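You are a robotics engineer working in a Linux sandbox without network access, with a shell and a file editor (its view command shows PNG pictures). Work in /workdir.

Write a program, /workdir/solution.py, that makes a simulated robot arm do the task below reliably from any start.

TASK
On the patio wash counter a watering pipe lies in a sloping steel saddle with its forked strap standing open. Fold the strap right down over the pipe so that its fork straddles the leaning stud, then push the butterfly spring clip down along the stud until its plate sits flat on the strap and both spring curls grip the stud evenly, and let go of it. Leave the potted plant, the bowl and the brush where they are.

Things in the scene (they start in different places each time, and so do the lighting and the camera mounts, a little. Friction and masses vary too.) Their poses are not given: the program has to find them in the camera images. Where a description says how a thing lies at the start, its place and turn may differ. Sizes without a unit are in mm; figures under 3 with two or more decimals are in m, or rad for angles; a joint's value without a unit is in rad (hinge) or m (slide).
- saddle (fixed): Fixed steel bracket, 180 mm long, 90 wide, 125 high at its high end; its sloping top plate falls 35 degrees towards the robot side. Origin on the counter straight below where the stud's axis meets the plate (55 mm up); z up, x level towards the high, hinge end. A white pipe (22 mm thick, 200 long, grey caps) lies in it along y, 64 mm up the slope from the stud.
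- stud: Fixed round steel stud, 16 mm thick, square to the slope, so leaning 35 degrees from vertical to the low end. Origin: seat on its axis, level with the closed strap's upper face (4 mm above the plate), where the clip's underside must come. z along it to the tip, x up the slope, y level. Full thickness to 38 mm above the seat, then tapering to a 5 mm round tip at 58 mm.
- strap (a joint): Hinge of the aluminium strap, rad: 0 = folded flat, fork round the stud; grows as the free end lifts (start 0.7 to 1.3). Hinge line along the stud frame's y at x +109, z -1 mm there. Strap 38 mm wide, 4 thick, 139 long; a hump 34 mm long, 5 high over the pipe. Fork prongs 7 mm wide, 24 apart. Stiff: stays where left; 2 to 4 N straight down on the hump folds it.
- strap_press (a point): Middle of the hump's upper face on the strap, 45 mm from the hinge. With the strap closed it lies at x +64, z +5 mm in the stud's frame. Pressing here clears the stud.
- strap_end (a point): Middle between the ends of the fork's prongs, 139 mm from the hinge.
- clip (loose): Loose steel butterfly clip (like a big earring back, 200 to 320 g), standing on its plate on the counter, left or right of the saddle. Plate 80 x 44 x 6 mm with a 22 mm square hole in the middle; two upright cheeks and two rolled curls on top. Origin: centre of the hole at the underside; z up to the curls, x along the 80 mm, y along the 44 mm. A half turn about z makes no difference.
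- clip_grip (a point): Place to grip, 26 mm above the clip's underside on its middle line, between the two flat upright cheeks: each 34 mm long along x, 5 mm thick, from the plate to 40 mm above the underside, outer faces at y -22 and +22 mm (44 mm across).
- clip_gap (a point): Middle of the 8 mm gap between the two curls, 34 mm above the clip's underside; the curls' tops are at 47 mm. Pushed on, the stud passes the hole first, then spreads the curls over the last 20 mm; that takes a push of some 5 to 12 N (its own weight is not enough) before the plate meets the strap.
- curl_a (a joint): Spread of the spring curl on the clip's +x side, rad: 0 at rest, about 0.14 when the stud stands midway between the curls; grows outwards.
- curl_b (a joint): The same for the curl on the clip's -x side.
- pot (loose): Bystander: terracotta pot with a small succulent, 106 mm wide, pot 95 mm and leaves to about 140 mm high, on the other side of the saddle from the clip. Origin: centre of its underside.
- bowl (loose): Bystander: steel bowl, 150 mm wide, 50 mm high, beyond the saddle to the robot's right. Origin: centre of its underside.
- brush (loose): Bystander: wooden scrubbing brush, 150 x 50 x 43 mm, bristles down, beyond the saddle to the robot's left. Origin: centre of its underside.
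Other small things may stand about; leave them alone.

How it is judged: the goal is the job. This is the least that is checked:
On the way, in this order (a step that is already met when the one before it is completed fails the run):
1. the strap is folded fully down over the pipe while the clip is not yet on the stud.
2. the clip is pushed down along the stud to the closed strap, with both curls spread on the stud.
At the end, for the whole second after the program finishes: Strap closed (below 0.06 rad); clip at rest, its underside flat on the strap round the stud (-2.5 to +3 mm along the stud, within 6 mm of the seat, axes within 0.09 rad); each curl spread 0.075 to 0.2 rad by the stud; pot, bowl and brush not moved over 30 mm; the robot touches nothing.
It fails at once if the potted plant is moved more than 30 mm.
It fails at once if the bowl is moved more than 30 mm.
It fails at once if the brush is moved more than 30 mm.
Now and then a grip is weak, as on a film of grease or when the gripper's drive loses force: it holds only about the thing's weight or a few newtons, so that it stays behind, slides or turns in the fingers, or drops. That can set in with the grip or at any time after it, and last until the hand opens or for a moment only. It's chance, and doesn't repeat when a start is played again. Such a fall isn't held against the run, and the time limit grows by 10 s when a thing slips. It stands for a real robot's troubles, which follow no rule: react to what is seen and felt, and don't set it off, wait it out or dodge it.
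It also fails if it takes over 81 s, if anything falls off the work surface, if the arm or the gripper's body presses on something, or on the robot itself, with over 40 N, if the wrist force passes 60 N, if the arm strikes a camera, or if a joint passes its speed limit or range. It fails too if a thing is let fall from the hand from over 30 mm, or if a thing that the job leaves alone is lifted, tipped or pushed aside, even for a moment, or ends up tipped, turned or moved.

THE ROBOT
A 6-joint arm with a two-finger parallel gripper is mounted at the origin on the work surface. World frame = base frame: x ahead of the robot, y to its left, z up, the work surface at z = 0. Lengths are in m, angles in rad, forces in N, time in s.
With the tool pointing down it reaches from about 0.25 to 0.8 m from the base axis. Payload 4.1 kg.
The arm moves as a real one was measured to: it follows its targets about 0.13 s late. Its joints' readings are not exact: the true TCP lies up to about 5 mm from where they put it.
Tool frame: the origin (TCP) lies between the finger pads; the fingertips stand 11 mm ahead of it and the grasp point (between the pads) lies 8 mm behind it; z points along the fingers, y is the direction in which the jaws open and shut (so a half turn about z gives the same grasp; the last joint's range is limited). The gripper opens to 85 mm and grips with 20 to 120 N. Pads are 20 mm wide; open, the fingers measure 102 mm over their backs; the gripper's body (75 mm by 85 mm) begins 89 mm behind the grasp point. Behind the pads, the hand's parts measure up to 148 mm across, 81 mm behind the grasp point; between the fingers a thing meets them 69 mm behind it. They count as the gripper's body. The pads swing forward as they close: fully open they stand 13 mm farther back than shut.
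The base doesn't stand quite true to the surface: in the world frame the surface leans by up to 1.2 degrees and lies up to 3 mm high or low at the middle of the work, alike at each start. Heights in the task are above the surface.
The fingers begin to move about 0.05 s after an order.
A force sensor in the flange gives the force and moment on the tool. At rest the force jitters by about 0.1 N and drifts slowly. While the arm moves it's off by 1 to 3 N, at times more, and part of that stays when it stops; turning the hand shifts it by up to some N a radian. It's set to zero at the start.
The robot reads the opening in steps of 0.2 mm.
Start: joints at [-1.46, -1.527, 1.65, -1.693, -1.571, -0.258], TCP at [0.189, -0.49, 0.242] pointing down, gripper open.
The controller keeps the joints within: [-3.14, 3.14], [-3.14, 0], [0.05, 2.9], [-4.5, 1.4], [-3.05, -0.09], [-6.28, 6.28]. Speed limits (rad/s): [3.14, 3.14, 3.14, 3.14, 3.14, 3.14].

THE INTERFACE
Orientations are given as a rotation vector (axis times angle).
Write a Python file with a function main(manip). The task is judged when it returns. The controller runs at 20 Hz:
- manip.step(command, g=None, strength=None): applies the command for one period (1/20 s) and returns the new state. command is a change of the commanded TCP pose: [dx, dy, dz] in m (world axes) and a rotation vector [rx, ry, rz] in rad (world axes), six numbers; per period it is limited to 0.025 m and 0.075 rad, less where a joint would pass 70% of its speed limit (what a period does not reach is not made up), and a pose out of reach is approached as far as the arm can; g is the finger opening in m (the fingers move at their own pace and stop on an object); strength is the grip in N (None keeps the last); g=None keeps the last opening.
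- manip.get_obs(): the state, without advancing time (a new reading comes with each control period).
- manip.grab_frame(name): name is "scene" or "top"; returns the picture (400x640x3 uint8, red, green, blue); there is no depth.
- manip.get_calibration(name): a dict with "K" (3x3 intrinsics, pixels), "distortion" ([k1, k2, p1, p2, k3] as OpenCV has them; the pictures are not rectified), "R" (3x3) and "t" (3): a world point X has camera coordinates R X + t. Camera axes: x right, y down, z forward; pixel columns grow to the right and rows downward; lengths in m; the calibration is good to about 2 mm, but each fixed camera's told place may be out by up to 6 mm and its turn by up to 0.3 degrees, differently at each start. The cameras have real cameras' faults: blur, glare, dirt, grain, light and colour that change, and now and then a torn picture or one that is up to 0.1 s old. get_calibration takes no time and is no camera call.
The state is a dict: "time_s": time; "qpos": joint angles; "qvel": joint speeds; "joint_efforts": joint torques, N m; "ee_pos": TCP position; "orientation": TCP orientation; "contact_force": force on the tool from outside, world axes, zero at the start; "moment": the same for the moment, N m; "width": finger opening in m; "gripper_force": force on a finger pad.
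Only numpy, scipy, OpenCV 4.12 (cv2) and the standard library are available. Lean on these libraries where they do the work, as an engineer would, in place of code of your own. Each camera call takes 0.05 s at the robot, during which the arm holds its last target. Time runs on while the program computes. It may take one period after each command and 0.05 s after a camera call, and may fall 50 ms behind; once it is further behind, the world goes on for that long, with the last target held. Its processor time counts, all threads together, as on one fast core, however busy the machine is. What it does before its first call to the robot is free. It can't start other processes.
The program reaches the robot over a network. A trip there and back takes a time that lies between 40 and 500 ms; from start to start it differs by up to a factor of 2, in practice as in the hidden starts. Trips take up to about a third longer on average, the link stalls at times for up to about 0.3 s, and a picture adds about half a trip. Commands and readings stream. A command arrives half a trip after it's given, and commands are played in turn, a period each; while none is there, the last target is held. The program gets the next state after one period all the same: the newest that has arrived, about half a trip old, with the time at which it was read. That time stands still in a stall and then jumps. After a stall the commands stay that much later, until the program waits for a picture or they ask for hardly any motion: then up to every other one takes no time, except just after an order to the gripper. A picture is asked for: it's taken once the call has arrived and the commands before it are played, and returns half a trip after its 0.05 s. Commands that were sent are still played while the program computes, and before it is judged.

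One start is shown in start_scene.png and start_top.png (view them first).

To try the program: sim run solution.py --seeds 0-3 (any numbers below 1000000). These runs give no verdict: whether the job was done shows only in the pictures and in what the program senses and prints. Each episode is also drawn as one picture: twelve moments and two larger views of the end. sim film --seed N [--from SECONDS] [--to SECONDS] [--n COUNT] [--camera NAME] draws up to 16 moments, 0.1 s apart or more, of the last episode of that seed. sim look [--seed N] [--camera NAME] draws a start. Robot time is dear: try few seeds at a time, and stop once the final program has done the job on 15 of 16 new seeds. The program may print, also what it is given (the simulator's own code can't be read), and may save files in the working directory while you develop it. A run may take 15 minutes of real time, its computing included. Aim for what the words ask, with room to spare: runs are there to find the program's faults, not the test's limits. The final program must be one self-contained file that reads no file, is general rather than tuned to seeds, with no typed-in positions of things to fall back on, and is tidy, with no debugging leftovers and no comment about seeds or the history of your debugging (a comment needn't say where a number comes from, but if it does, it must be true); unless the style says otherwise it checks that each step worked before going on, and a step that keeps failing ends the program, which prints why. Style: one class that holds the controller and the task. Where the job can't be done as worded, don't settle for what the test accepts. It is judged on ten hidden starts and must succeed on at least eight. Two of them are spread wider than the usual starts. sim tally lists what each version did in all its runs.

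View /workdir/start_scene.png

View /workdir/start_top.png

```bash
cd /workdir; ls -la; sim --help; sim run --help; sim look --help; sim film --help; nproc; python3 -c "import cv2,scipy,sys;print(cv2.__version__,scipy.__version__,sys.version)"; python3 -c "import matplotlib"
```

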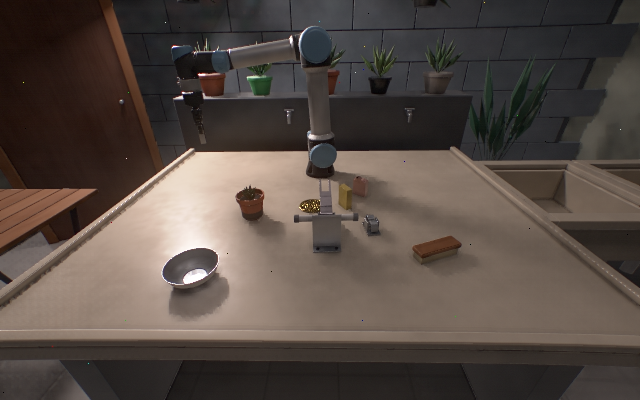

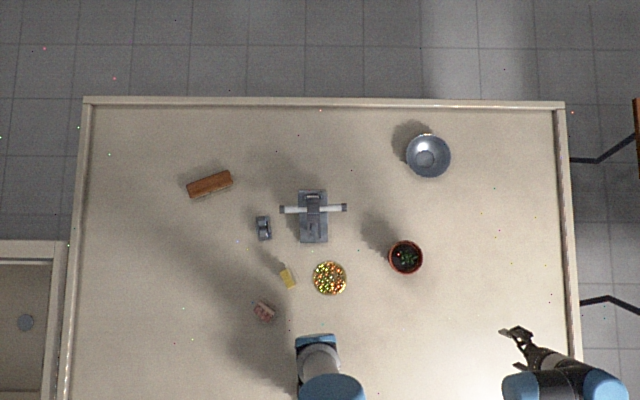

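```text
total 644
drwxr-xr-x  3 agent agent   4096 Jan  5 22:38 .
drwxr-xr-x 23 root  root    4096 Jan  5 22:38 ..
drwxr-xr-x  2 agent agent   4096 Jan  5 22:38 pics
-rw-r--r--  1 agent agent 289385 Jan  1  1970 start_scene.png
-rw-r--r--  1 agent agent 353377 Jan  1  1970 start_top.png
usage: sim [-h] {run,look,film,tally} ...

positional arguments:
  {run,look,film,tally}

options:
  -h, --help            show this help message and exit
usage: sim run [-h] [--seeds SEEDS] [--film] program

positional arguments:
  program

options:
  -h, --help     show this help message and exit
  --seeds SEEDS
  --film
usage: sim look [-h] [--seed SEED] [--camera CAMERA]

options:
  -h, --help       show this help message and exit
  --seed SEED
  --camera CAMERA
usage: sim film [-h] [--seed SEED] [--from START] [--to STOP] [--n N]
                [--camera CAMERA]

options:
  -h, --help       show this help message and exit
  --seed SEED
  --from START
  --to STOP
  --n N
  --camera CAMERA
4
4.12.0 1.16.1 3.13.15 (main, Aug  5 2026, 12:25:43) [GCC 15.3.0]
Traceback (most recent call last):
  File "<string>", line 1, in <module>
    import matplotlib
ModuleNotFoundError: No module named 'matplotlib'
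```

```bash
cd /workdir; mkdir -p data; cat > grab.py <<'E'
import numpy as np, pickle, time, os
def main(m):
    d={'cal':{c:m.get_calibration(c) for c in('top','scene')},'obs':m.get_obs()}
    for c in('top','scene'):
        d[c]=[]
        for i in range(6):
            d[c].append(m.grab_frame(c)); 
        print(m.get_obs()['time_s'])
    n=len(os.listdir('data'))
    k=int(abs(d['cal']['top']['t'][0])*1e7)%100000
    pickle.dump(d,open(f'data/g_{k}.pkl','wb'))
    print(k,d['cal'],d['obs'])
E
sim run grab.py --seeds 0-7; ls data pics
```

```text
seed 0: ran (3.48 s)
  peaks (forces smoothed over 0.04 s; joint_speed as a share of its limit): {'wrist_N': 0.03, 'joint_speed': 0.0}
  printed:
    1.0833
    2.1333
    18249 {'top': {'K': array([[393.66,   0.  , 311.07],
           [  0.  , 392.64, 201.75],
           [  0.  ,   0.  ,   1.  ]]), 'distortion': array([-0.05142,  0.05377, -0.00019,  0.00067, -0.01749]), 'R': array([[-0.00723837, -0.99988312,  0.01346676],
           [-0.99371689,  0.00568826, -0.1117783 ],
           [ 0.11168864, -0.01419124, -0.99364192]]), 't': array([0.02182497, 0.58145937, 1.21715877])}, 'scene': {'K': array([[274.59259259,   0.        , 319.5       ],
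           [  0.        , 274.59259259, 199.5       ],
           [  0.        ,   0.        ,   1.        ]]), 'distortion': array([-0.0091,  0.0116,  0.    ,  0.    ,  0.    ]), 'R': array([[ 2.94690081e-03,  9.99983672e-01, -4.89616534e-03],
           [ 5.20711896e-01, -5.71450128e-03, -8.53713339e-01],
           [-8.53727379e-01, -3.36830063e-05, -5.20720234e-01]]), 't': array([-0.03511765, -0.17543485,  1.41385625])}} {'time_s': 0.0, 'qpos': array([-1.4601  , -1.527096,  1.649604, -1.6932  , -1.5708  , -0.258108]), 'qvel': array([ 0.00140718, -0.00074976, -0.00272343, -0.00139522, -0.00237048,
           -0.00038066]), 'joint_efforts': array([ 5.55894021e-01, -2.53620862e+01, -2.28799813e+01, -2.55591109e+00,
            5.42861163e-03,  2.67954157e-02]), 'ee_pos': array([ 0.18925328, -0.48968805,  0.24215472]), 'orientation': array([-2.59103706e+00,  1.77641495e+00,  1.11396724e-04]), 'contact_force': array([0., 0., 0.]), 'moment': array([-6.81131627e-05, -9.58373960e-04,  5.79730375e-04]), 'gripper_force': 0.0, 'width': 0.08541}
seed 1: ran (4.47 s)
  peaks (forces smoothed over 0.04 s; joint_speed as a share of its limit): {'wrist_N': 0.03, 'joint_speed': 0.0}
  printed:
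    1.5167
    3.1
    43797 {'top': {'K': array([[393.66,   0.  , 311.07],
           [  0.  , 392.64, 201.75],
           [  0.  ,   0.  ,   1.  ]]), 'distortion': array([-0.05142,  0.05377, -0.00019,  0.00067, -0.01749]), 'R': array([[-0.01999206, -0.99976599,  0.00826363],
           [-0.99247525,  0.01884625, -0.12098636],
           [ 0.12080231, -0.01062021, -0.99261977]]), 't': array([0.04437971, 0.57740949, 1.23489252])}, 'scene': {'K': array([[274.59259259,   0.        , 319.5       ],
           [  0.        , 274.59259259, 199.5       ],
           [  0.        ,   0.        ,   1.        ]]), 'distortion': array([-0.0091,  0.0116,  0.    ,  0.    ,  0.    ]), 'R': array([[ 0.04335006,  0.99905429, -0.00336012],
           [ 0.49184353, -0.02426886, -0.87034531],
           [-0.86960377,  0.03607686, -0.49243045]]), 't': array([-0.06684772, -0.16244859,  1.40067152])}} {'time_s': 0.0, 'qpos': array([-1.4601  , -1.527096,  1.649604, -1.6932  , -1.5708  , -0.258096]), 'qvel': array([-0.00064603,  0.00069761, -0.00228551, -0.00028307,  0.00334297,
            0.00221002]), 'joint_efforts': array([  0.57043577, -25.45002003, -22.84679201,  -2.54595248,
             0.07953012,   0.06241872]), 'ee_pos': array([ 0.18925328, -0.48968805,  0.24215472]), 'orientation': array([-2.59102640e+00,  1.77643049e+00,  1.11397446e-04]), 'contact_force': array([0., 0., 0.]), 'moment': array([0.0111081 , 0.00740497, 0.00418565]), 'gripper_force': 0.0, 'width': 0.08541}
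seed 2: ran (3.42 s)
  peaks (forces smoothed over 0.04 s; joint_speed as a share of its limit): {'wrist_N': 0.03, 'joint_speed': 0.0}
  printed:
    1.0083
    2.075
    77381 {'top': {'K': array([[393.66,   0.  , 311.07],
           [  0.  , 392.64, 201.75],
           [  0.  ,   0.  ,   1.  ]]), 'distortion': array([-0.05142,  0.05377, -0.00019,  0.00067, -0.01749]), 'R': array([[ 0.0149072 , -0.9991691 ,  0.03793272],
           [-0.99310417, -0.01920732, -0.11565113],
           [ 0.11628362, -0.03594711, -0.99256532]]), 't': array([0.00773813, 0.58485475, 1.24213429])}, 'scene': {'K': array([[274.59259259,   0.        , 319.5       ],
           [  0.        , 274.59259259, 199.5       ],
           [  0.        ,   0.        ,   1.        ]]), 'distortion': array([-0.0091,  0.0116,  0.    ,  0.    ,  0.    ]), 'R': array([[-0.0090957 ,  0.99947494, -0.03109843],
           [ 0.51155289, -0.02207122, -0.85896828],
           [-0.85920365, -0.02372141, -0.51108354]]), 't': array([-0.01036814, -0.18204295,  1.42527783])}} {'time_s': 0.0, 'qpos': array([-1.460088, -1.527096,  1.649604, -1.6932  , -1.5708  , -0.258096]), 'qvel': array([-0.00101629, -0.00115616,  0.00213803,  0.00091176,  0.0019043 ,
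           -0.00256386]), 'joint_efforts': array([ 5.56134920e-01, -2.55091301e+01, -2.28826019e+01, -2.55724791e+00,
            1.15133392e-02, -4.83318625e-02]), 'ee_pos': array([ 0.18925915, -0.48968578,  0.24215472]), 'orientation': array([-2.59103706e+00,  1.77641495e+00,  1.11398168e-04]), 'contact_force': array([0., 0., 0.]), 'moment': array([-0.00017052,  0.00161376,  0.00121693]), 'gripper_force': 0.0, 'width': 0.08541}
seed 3: ran (3.4 s)
  peaks (forces smoothed over 0.04 s; joint_speed as a share of its limit): {'wrist_N': 0.03, 'joint_speed': 0.0}
  printed:
    1.0083
    2.0583
    20599 {'top': {'K': array([[393.66,   0.  , 311.07],
           [  0.  , 392.64, 201.75],
           [  0.  ,   0.  ,   1.  ]]), 'distortion': array([-0.05142,  0.05377, -0.00019,  0.00067, -0.01749]), 'R': array([[ 0.02329676, -0.99972316,  0.0032957 ],
           [-0.99602123, -0.02349388, -0.08596367],
           [ 0.0860173 , -0.00127991, -0.99629282]]), 't': array([0.03205999, 0.56047491, 1.25777574])}, 'scene': {'K': array([[274.59259259,   0.        , 319.5       ],
           [  0.        , 274.59259259, 199.5       ],
           [  0.        ,   0.        ,   1.        ]]), 'distortion': array([-0.0091,  0.0116,  0.    ,  0.    ,  0.    ]), 'R': array([[ 0.00655189,  0.99981228, -0.01823416],
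           [ 0.5140616 , -0.01900821, -0.85754263],
           [-0.85772824, -0.00375496, -0.51408964]]), 't': array([-0.02290077, -0.18493654,  1.4242926 ])}} {'time_s': 0.0, 'qpos': array([-1.4601  , -1.527096,  1.649604, -1.6932  , -1.570788, -0.258096]), 'qvel': array([-0.00150526,  0.0016577 ,  0.00057485,  0.0015028 , -0.00048133,
           -0.00186661]), 'joint_efforts': array([ 5.00009696e-01, -2.56084410e+01, -2.28977092e+01, -2.48201556e+00,
            4.31572400e-02, -9.64427565e-03]), 'ee_pos': array([ 0.18925683, -0.48968765,  0.24215472]), 'orientation': array([-2.59101993e+00,  1.77642606e+00,  9.71236543e-05]), 'contact_force': array([0., 0., 0.]), 'moment': array([-0.00874479,  0.00136967,  0.00666637]), 'gripper_force': 0.0, 'width': 0.08541}
seed 4: ran (3.99 s)
  peaks (forces smoothed over 0.04 s; joint_speed as a share of its limit): {'wrist_N': 0.03, 'joint_speed': 0.0}
  printed:
    1.2917
    2.6333
    22987 {'top': {'K': array([[393.66,   0.  , 311.07],
           [  0.  , 392.64, 201.75],
           [  0.  ,   0.  ,   1.  ]]), 'distortion': array([-0.05142,  0.05377, -0.00019,  0.00067, -0.01749]), 'R': array([[ 0.01184401, -0.99992556, -0.00293074],
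           [-0.99230265, -0.0113923 , -0.12331128],
           [ 0.12326871,  0.00436868, -0.99236371]]), 't': array([0.03229873, 0.58313268, 1.23623489])}, 'scene': {'K': array([[274.59259259,   0.        , 319.5       ],
           [  0.        , 274.59259259, 199.5       ],
           [  0.        ,   0.        ,   1.        ]]), 'distortion': array([-0.0091,  0.0116,  0.    ,  0.    ,  0.    ]), 'R': array([[ 1.13798315e-02,  9.99735613e-01, -1.99800574e-02],
           [ 4.88799268e-01, -2.29930051e-02, -8.72093227e-01],
           [-8.72322059e-01,  1.58036563e-04, -4.88931693e-01]]), 't': array([-0.0533112 , -0.14200162,  1.42656394])}} {'time_s': 0.0, 'qpos': array([-1.4601  , -1.527096,  1.649604, -1.6932  , -1.5708  , -0.258096]), 'qvel': array([-0.00040205,  0.0008773 , -0.0005946 , -0.00148482, -0.00126517,
            0.00032561]), 'joint_efforts': array([  0.54444027, -25.56115983, -22.89800952,  -2.5306553 ,
            -0.04845738,  -0.03672338]), 'ee_pos': array([ 0.18925328, -0.48968805,  0.24215472]), 'orientation': array([-2.59102640e+00,  1.77643049e+00,  1.11397446e-04]), 'contact_force': array([0., 0., 0.]), 'moment': array([ 0.00155126, -0.00290137,  0.01357698]), 'gripper_force': 0.0, 'width': 0.08541}
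seed 5: ran (3.88 s)
  peaks (forces smoothed over 0.04 s; joint_speed as a share of its limit): {'wrist_N': 0.03, 'joint_speed': 0.0}
  printed:
    1.2083
    2.5167
    83187 {'top': {'K': array([[393.66,   0.  , 311.07],
           [  0.  , 392.64, 201.75],
           [  0.  ,   0.  ,   1.  ]]), 'distortion': array([-0.05142,  0.05377, -0.00019,  0.00067, -0.01749]), 'R': array([[-0.01586466, -0.9994627 ,  0.02868133],
           [-0.99412176,  0.01269438, -0.1075211 ],
           [ 0.10709924, -0.03021852, -0.99378901]]), 't': array([0.02831874, 0.56960101, 1.23330411])}, 'scene': {'K': array([[274.59259259,   0.        , 319.5       ],
           [  0.        , 274.59259259, 199.5       ],
           [  0.        ,   0.        ,   1.        ]]), 'distortion': array([-0.0091,  0.0116,  0.    ,  0.    ,  0.    ]), 'R': array([[ 0.00255956,  0.99997271,  0.00693019],
           [ 0.50538167,  0.00468652, -0.8628832 ],
           [-0.86289213,  0.00571099, -0.50535588]]), 't': array([-0.02910028, -0.16569638,  1.41483119])}} {'time_s': 0.0, 'qpos': array([-1.4601  , -1.527096,  1.649604, -1.6932  , -1.5708  , -0.258108]), 'qvel': array([ 0.00072925,  0.00330775, -0.0011976 , -0.00280954,  0.0010203 ,
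           -0.00042734]), 'joint_efforts': array([  0.55107326, -25.68406294, -22.96517566,  -2.49974774,
            -0.06645537,   0.03119184]), 'ee_pos': array([ 0.18925328, -0.48968805,  0.24215472]), 'orientation': array([-2.59103706e+00,  1.77641495e+00,  1.11396724e-04]), 'contact_force': array([0., 0., 0.]), 'moment': array([-0.01306636, -0.00459558, -0.00111474]), 'gripper_force': 0.0, 'width': 0.08541}
seed 6: ran (4.13 s)
  peaks (forces smoothed over 0.04 s; joint_speed as a share of its limit): {'wrist_N': 0.03, 'joint_speed': 0.0}
  printed:
    1.4583
    2.7833
    81249 {'top': {'K': array([[393.66,   0.  , 311.07],
           [  0.  , 392.64, 201.75],
           [  0.  ,   0.  ,   1.  ]]), 'distortion': array([-0.05142,  0.05377, -0.00019,  0.00067, -0.01749]), 'R': array([[ 0.012796  , -0.99981691,  0.01422699],
           [-0.9953416 , -0.01409587, -0.09537507],
           [ 0.09555815, -0.0129403 , -0.99533974]]), 't': array([0.00812497, 0.58300294, 1.23873351])}, 'scene': {'K': array([[274.59259259,   0.        , 319.5       ],
           [  0.        , 274.59259259, 199.5       ],
           [  0.        ,   0.        ,   1.        ]]), 'distortion': array([-0.0091,  0.0116,  0.    ,  0.    ,  0.    ]), 'R': array([[ 0.0253999 ,  0.99963509, -0.00919375],
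           [ 0.51335564, -0.02093433, -0.85792059],
           [-0.85779999,  0.01707143, -0.51370004]]), 't': array([-0.05596792, -0.17018472,  1.41208525])}} {'time_s': 0.0, 'qpos': array([-1.4601  , -1.527108,  1.649604, -1.6932  , -1.5708  , -0.258096]), 'qvel': array([-0.00168264,  0.00273409,  0.00046866, -0.00171925, -0.00084599,
            0.00054712]), 'joint_efforts': array([  0.52358818, -25.56823753, -22.88703871,  -2.46781361,
             0.07569022,   0.02995782]), 'ee_pos': array([ 0.18925317, -0.4896871 ,  0.24216081]), 'orientation': array([-2.59103389e+00,  1.77643563e+00,  9.90869957e-05]), 'contact_force': array([0., 0., 0.]), 'moment': array([ 0.00161613, -0.00874422,  0.00602946]), 'gripper_force': 0.0, 'width': 0.08541}
seed 7: ran (3.88 s)
  peaks (forces smoothed over 0.04 s; joint_speed as a share of its limit): {'wrist_N': 0.03, 'joint_speed': 0.0}
  printed:
    1.1917
    2.5167
    68247 {'top': {'K': array([[393.66,   0.  , 311.07],
           [  0.  , 392.64, 201.75],
           [  0.  ,   0.  ,   1.  ]]), 'distortion': array([-0.05142,  0.05377, -0.00019,  0.00067, -0.01749]), 'R': array([[ 0.0295992 , -0.9995602 , -0.00181366],
           [-0.99182652, -0.0291448 , -0.12422049],
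           [ 0.124113  ,  0.00547566, -0.99225298]]), 't': array([0.02682471, 0.57794143, 1.21702389])}, 'scene': {'K': array([[274.59259259,   0.        , 319.5       ],
           [  0.        , 274.59259259, 199.5       ],
           [  0.        ,   0.        ,   1.        ]]), 'distortion': array([-0.0091,  0.0116,  0.    ,  0.    ,  0.    ]), 'R': array([[ 0.02530947,  0.99906984, -0.03491242],
           [ 0.49539271, -0.04286839, -0.86761072],
           [-0.86830035,  0.00466341, -0.49601689]]), 't': array([-0.03011177, -0.16444222,  1.39358297])}} {'time_s': 0.0, 'qpos': array([-1.4601  , -1.527096,  1.649604, -1.693212, -1.5708  , -0.258108]), 'qvel': array([-0.00126153,  0.00028637,  0.0004068 ,  0.00010789,  0.00256718,
           -0.00209692]), 'joint_efforts': array([  0.54269904, -25.49263248, -22.94139126,  -2.40386213,
            -0.03986909,  -0.09328444]), 'ee_pos': array([ 0.18925367, -0.4896916 ,  0.24215592]), 'orientation': array([-2.59104455e+00,  1.77642008e+00,  9.90863594e-05]), 'contact_force': array([0., 0., 0.]), 'moment': array([ 0.0103044 , -0.00359168, -0.00951409]), 'gripper_force': 0.0, 'width': 0.08541}
8 run
data:
g_18249.pkl
g_20599.pkl
g_22987.pkl
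g_43797.pkl
g_68247.pkl
g_77381.pkl
g_81249.pkl
g_83187.pkl

pics:
```

```bash
cd /workdir; i=0; for k in 18249 43797 77381 20599 22987 83187 81249 68247; do mv data/g_$k.pkl data/s$i.pkl; i=$((i+1)); done
cat > v.py <<'E'
import numpy as np,cv2,pickle
def proj(c,X):
    return cv2.projectPoints(np.array(X,float).reshape(-1,3),cv2.Rodrigues(c['R'])[0],c['t'],c['K'],c['distortion'])[0].reshape(-1,2)
if __name__=='__main__':
  for cam in('top','scene'):
    T=[]
    for s in range(8):
        d=pickle.load(open(f'data/s{s}.pkl','rb'))
        im=np.median(d[cam],0).astype(np.uint8)
        u,v=proj(d['cal'][cam],[.53,0,.05])[0].astype(int)
        T.append(cv2.resize(im[v-50:v+50,u-90:u+90],None,fx=5,fy=5,interpolation=cv2.INTER_CUBIC))
    cv2.imwrite(f'pics/{cam}.png',np.vstack([np.hstack(T[i:i+2]) for i in range(0,8,2)]))
E
python3 v.py; sim look --seed 0; sim look --seed 0 --camera foo
```

View /workdir/pics/top.png

View /workdir/pics/scene.png

```text
picture: /workdir/pics/look_1.png
refused: cameras: scene, top
```

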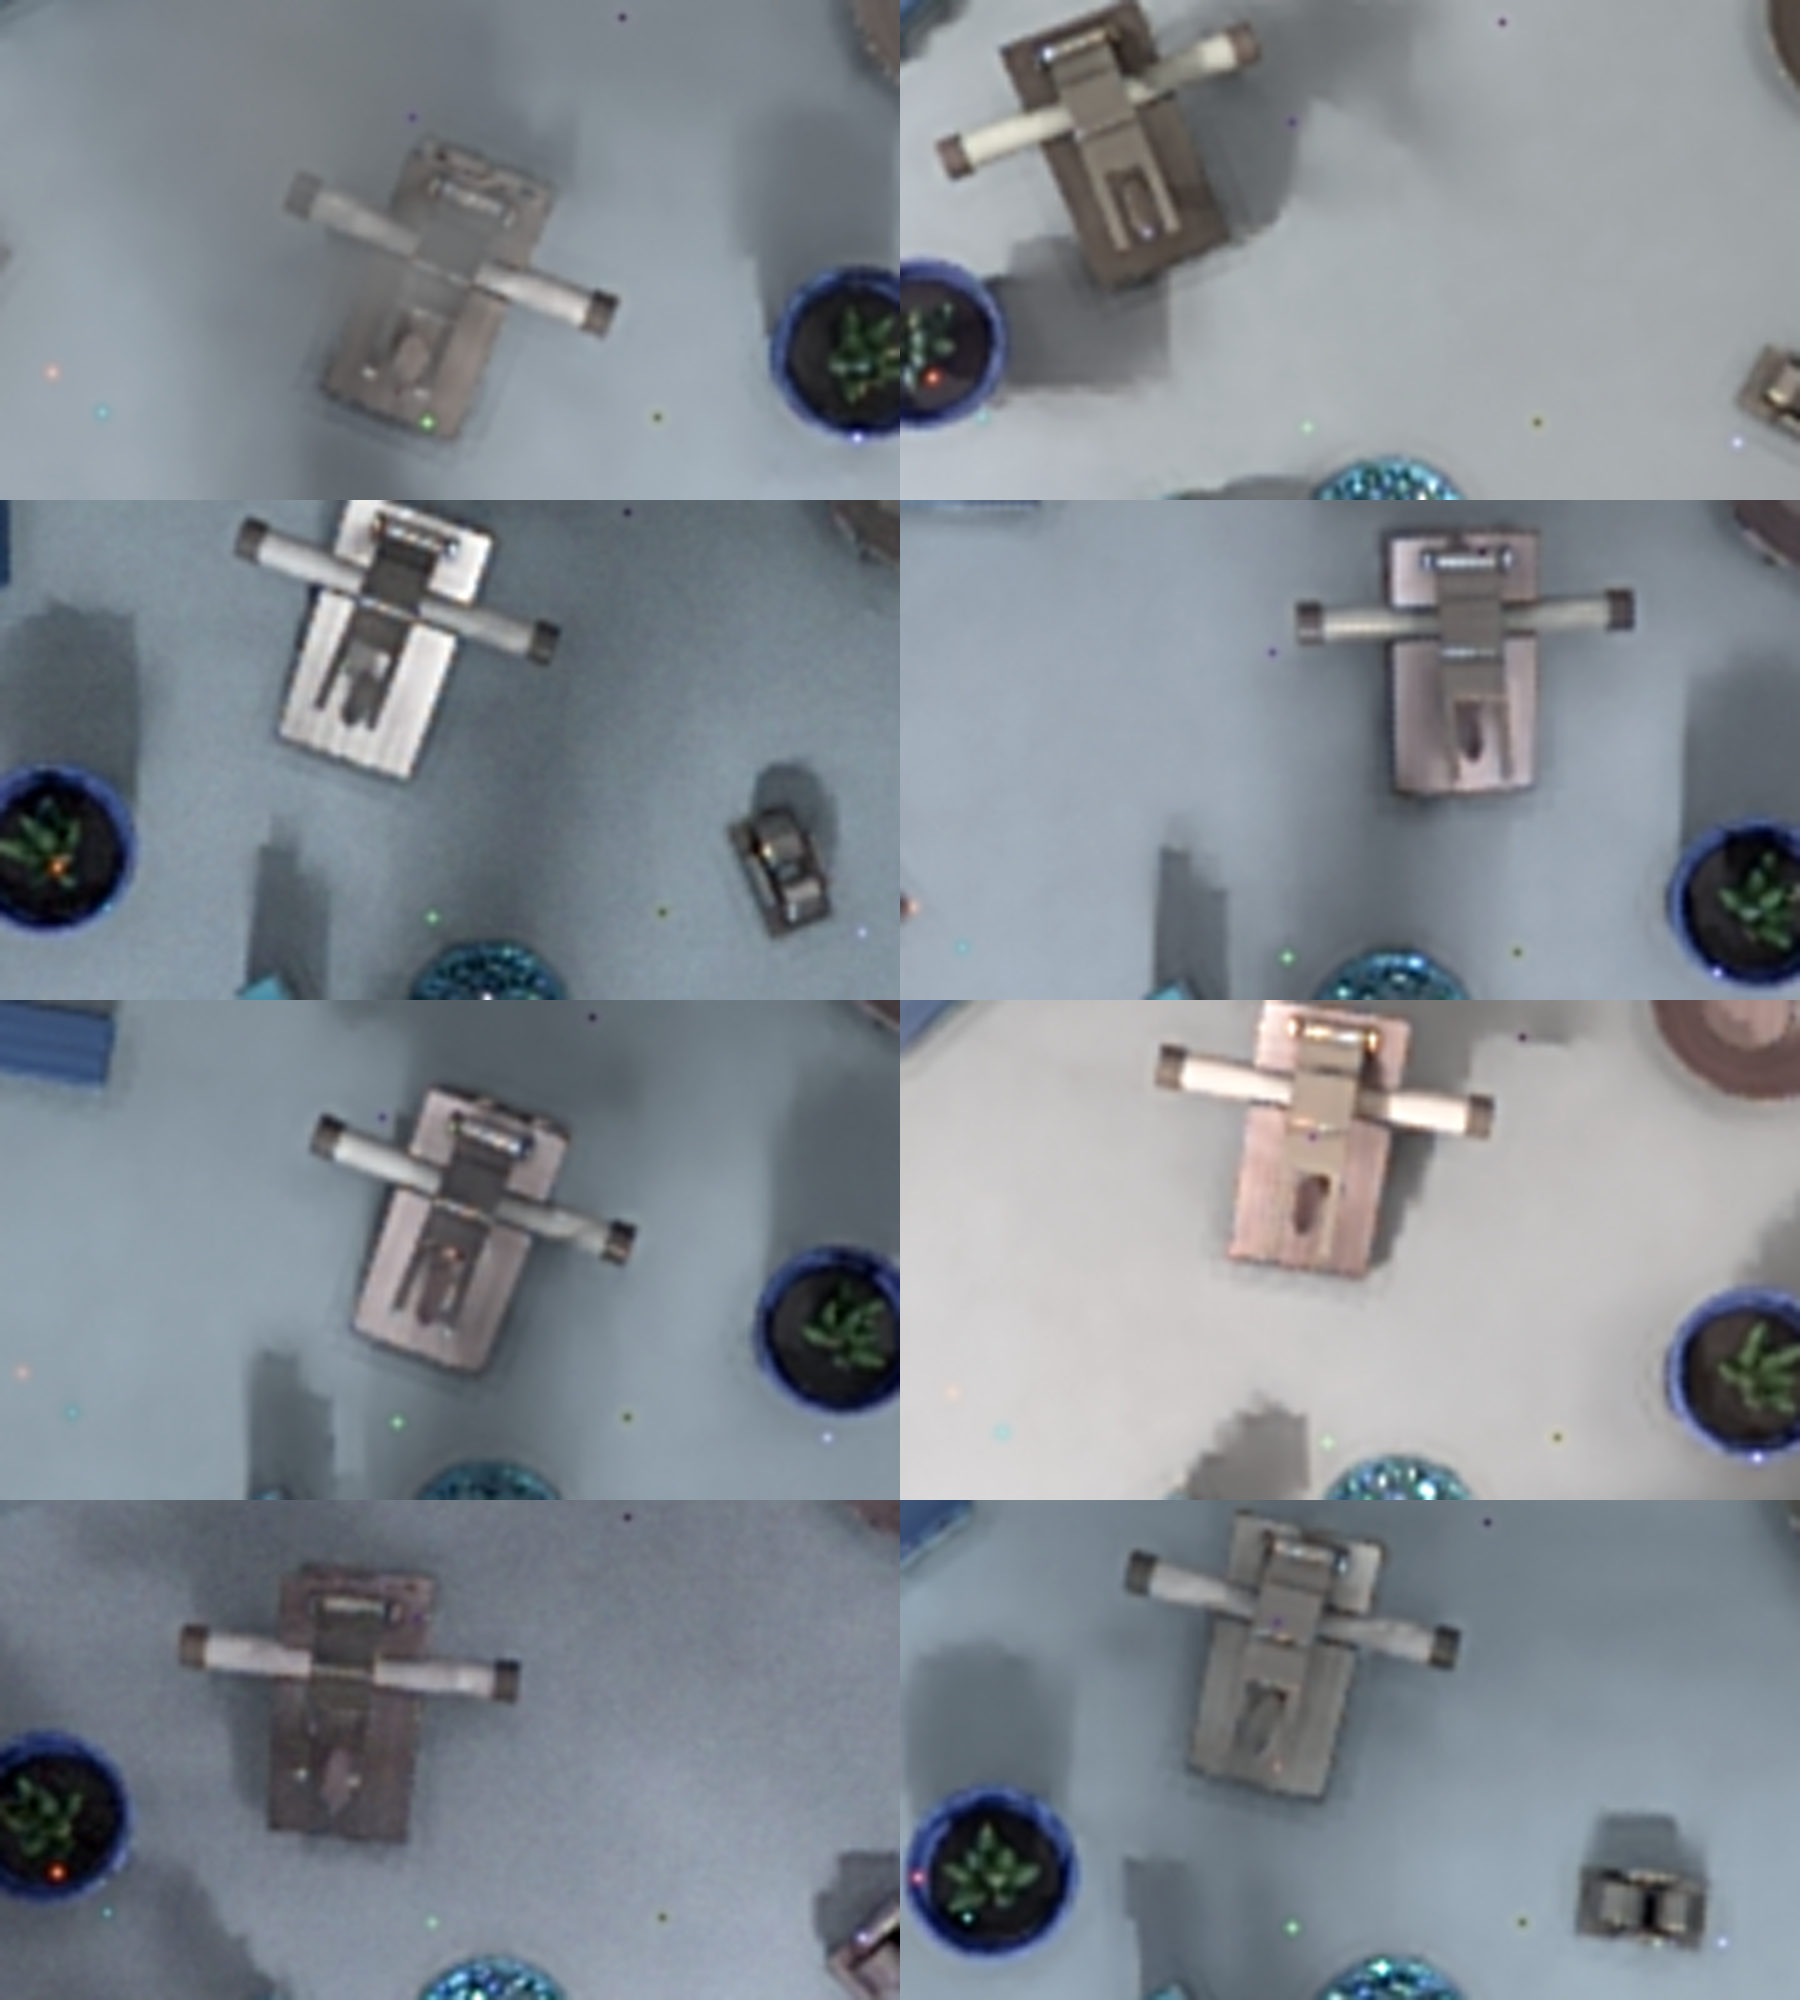

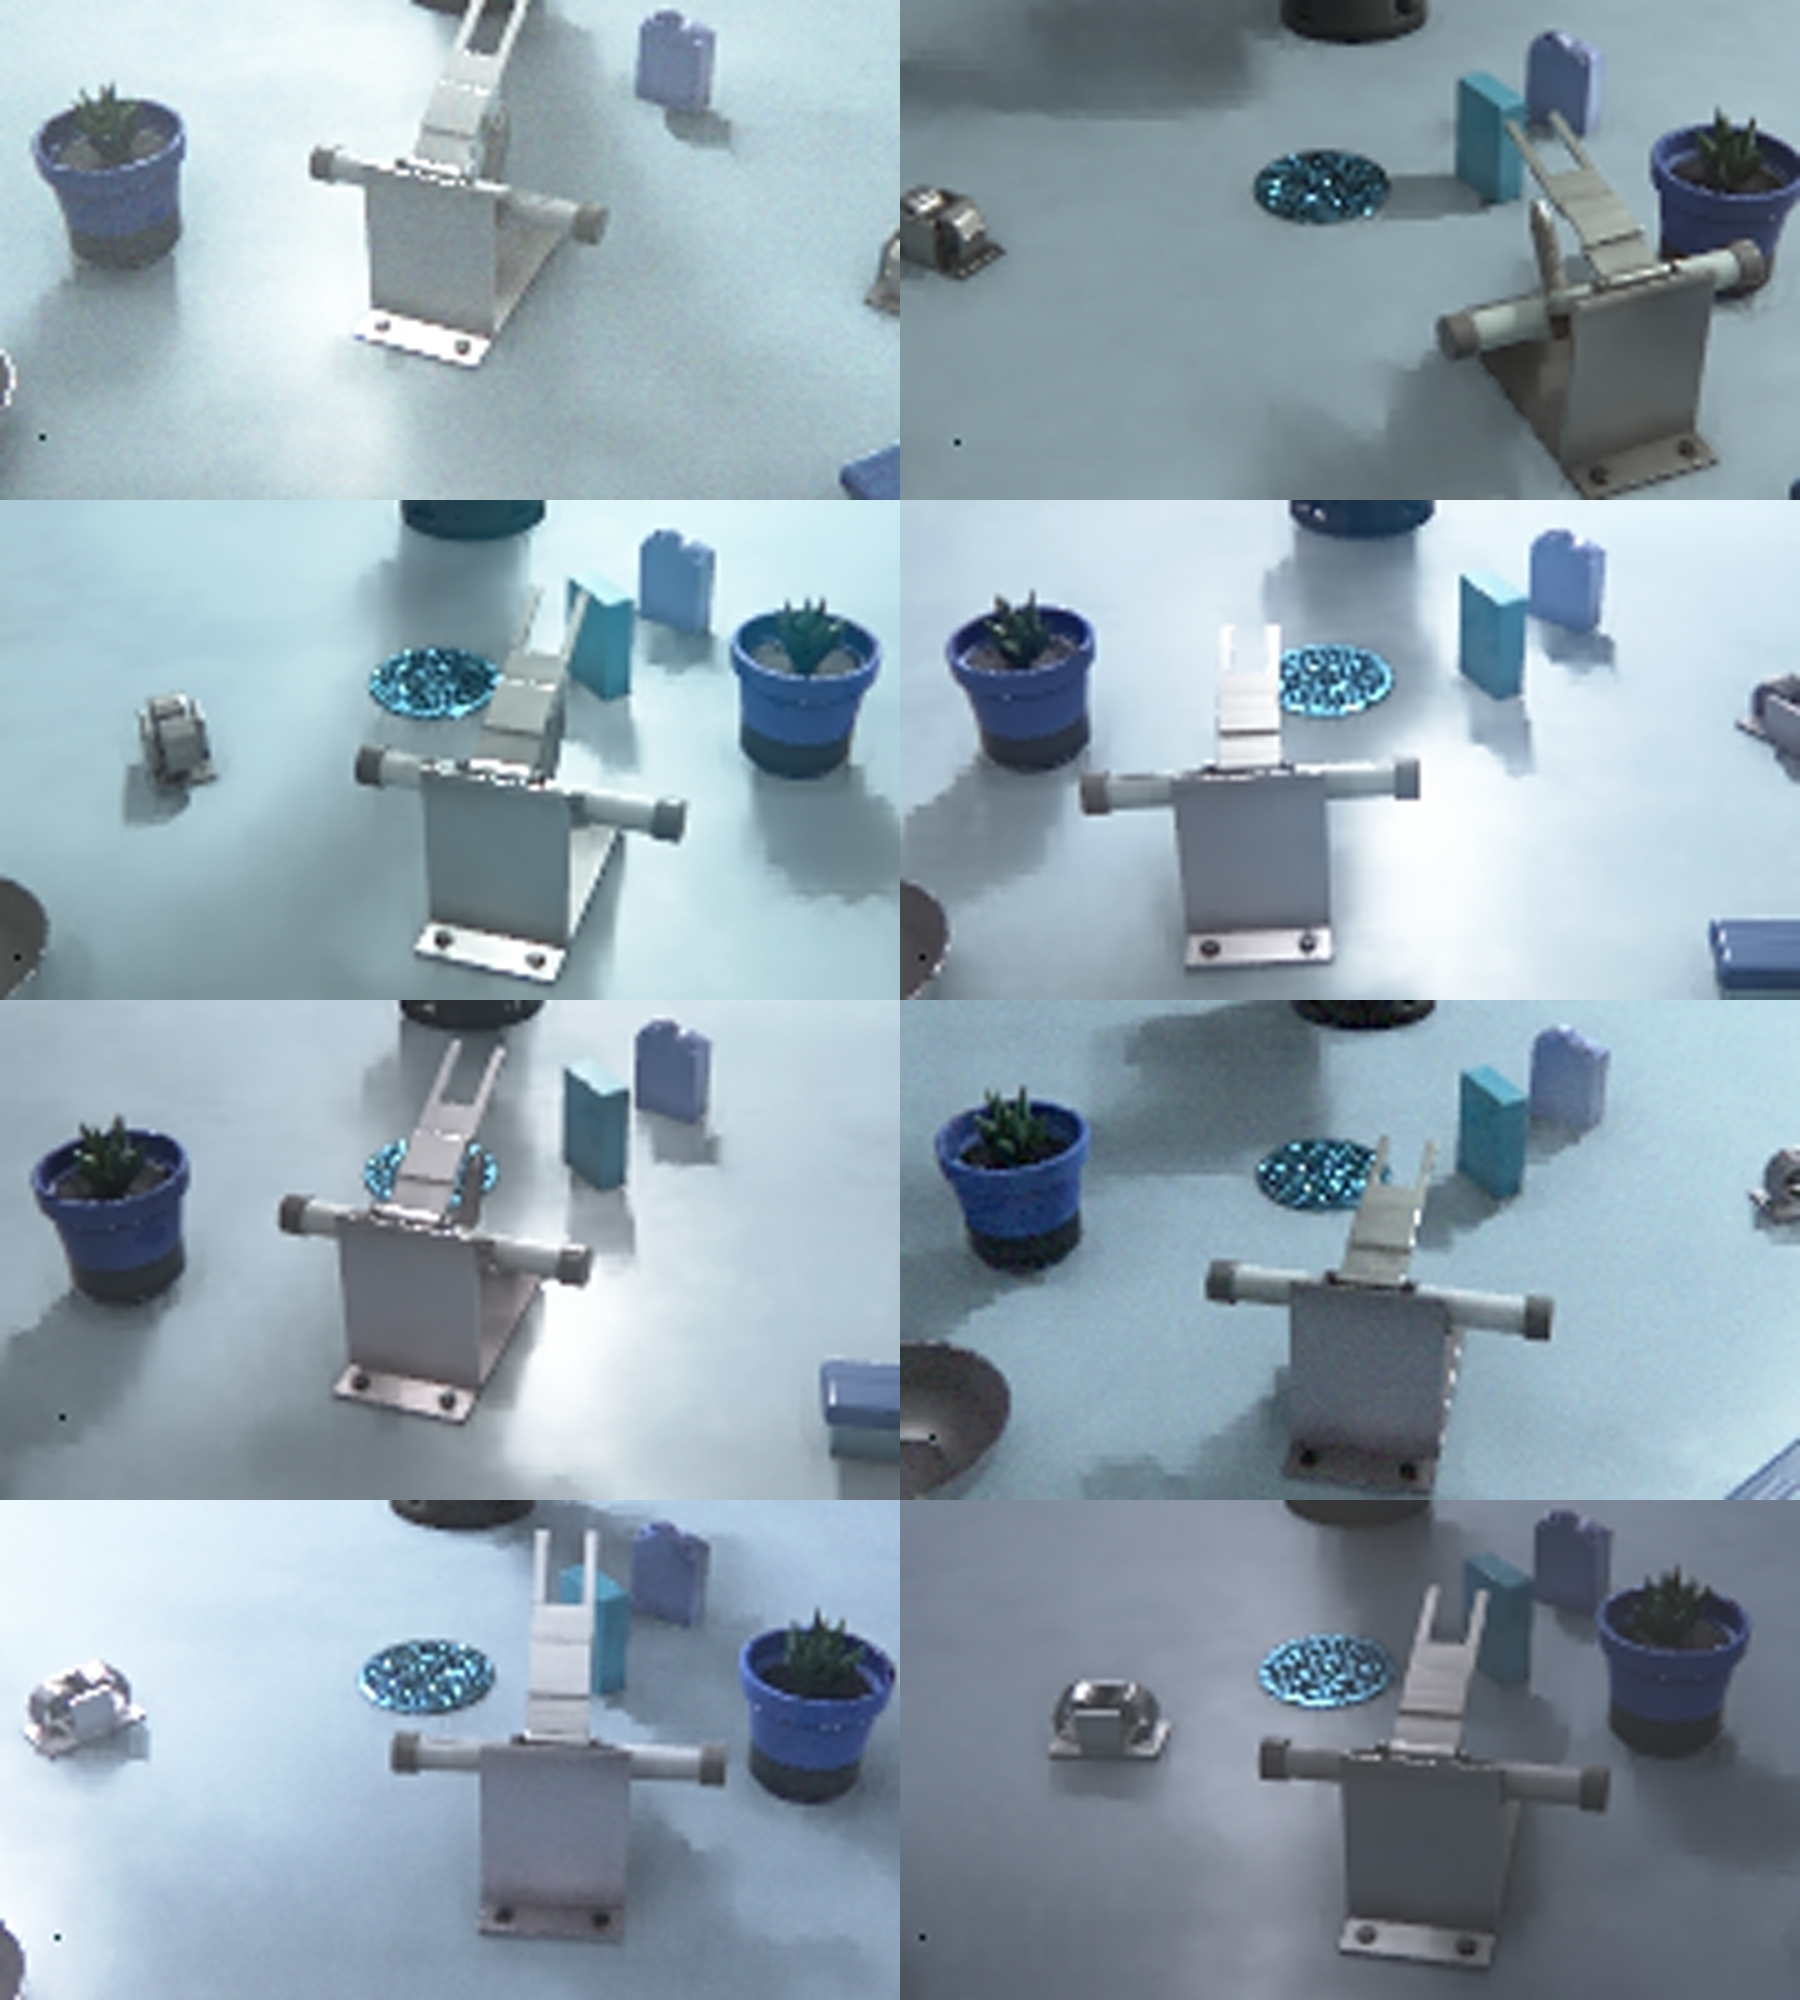

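```bash
cd /workdir; cat > v2.py <<'E'
import numpy as np,cv2,pickle
T=[]
for s in range(8):
    d=pickle.load(open(f'data/s{s}.pkl','rb'))
    T.append(cv2.resize(d['top'][0][100:350,140:500,::-1],None,fx=2,fy=2,interpolation=cv2.INTER_CUBIC))
    print([(-d['cal'][c]['R'].T@d['cal'][c]['t']).round(3) for c in d['cal']])
cv2.imwrite('pics/a.png',np.vstack([np.hstack(T[i:i+2]) for i in range(0,8,2)]))
E
python3 v2.py
```

View /workdir/pics/a.png

```text
[array([0.442, 0.036, 1.274]), array([1.299, 0.034, 0.586])]
[array([0.425, 0.047, 1.295]), array([1.301, 0.012, 0.548])]
[array([0.436, 0.064, 1.3  ]), array([1.318, 0.04 , 0.572])]
[array([0.449, 0.047, 1.301]), array([1.317, 0.025, 0.573])]
[array([0.426, 0.034, 1.299]), array([1.314, 0.05 , 0.573])]
[array([0.435, 0.058, 1.286]), array([1.305, 0.022, 0.572])]
[array([0.462, 0.032, 1.288]), array([1.3  , 0.028, 0.579])]
[array([0.421, 0.037, 1.279]), array([1.292, 0.017, 0.548])]
```

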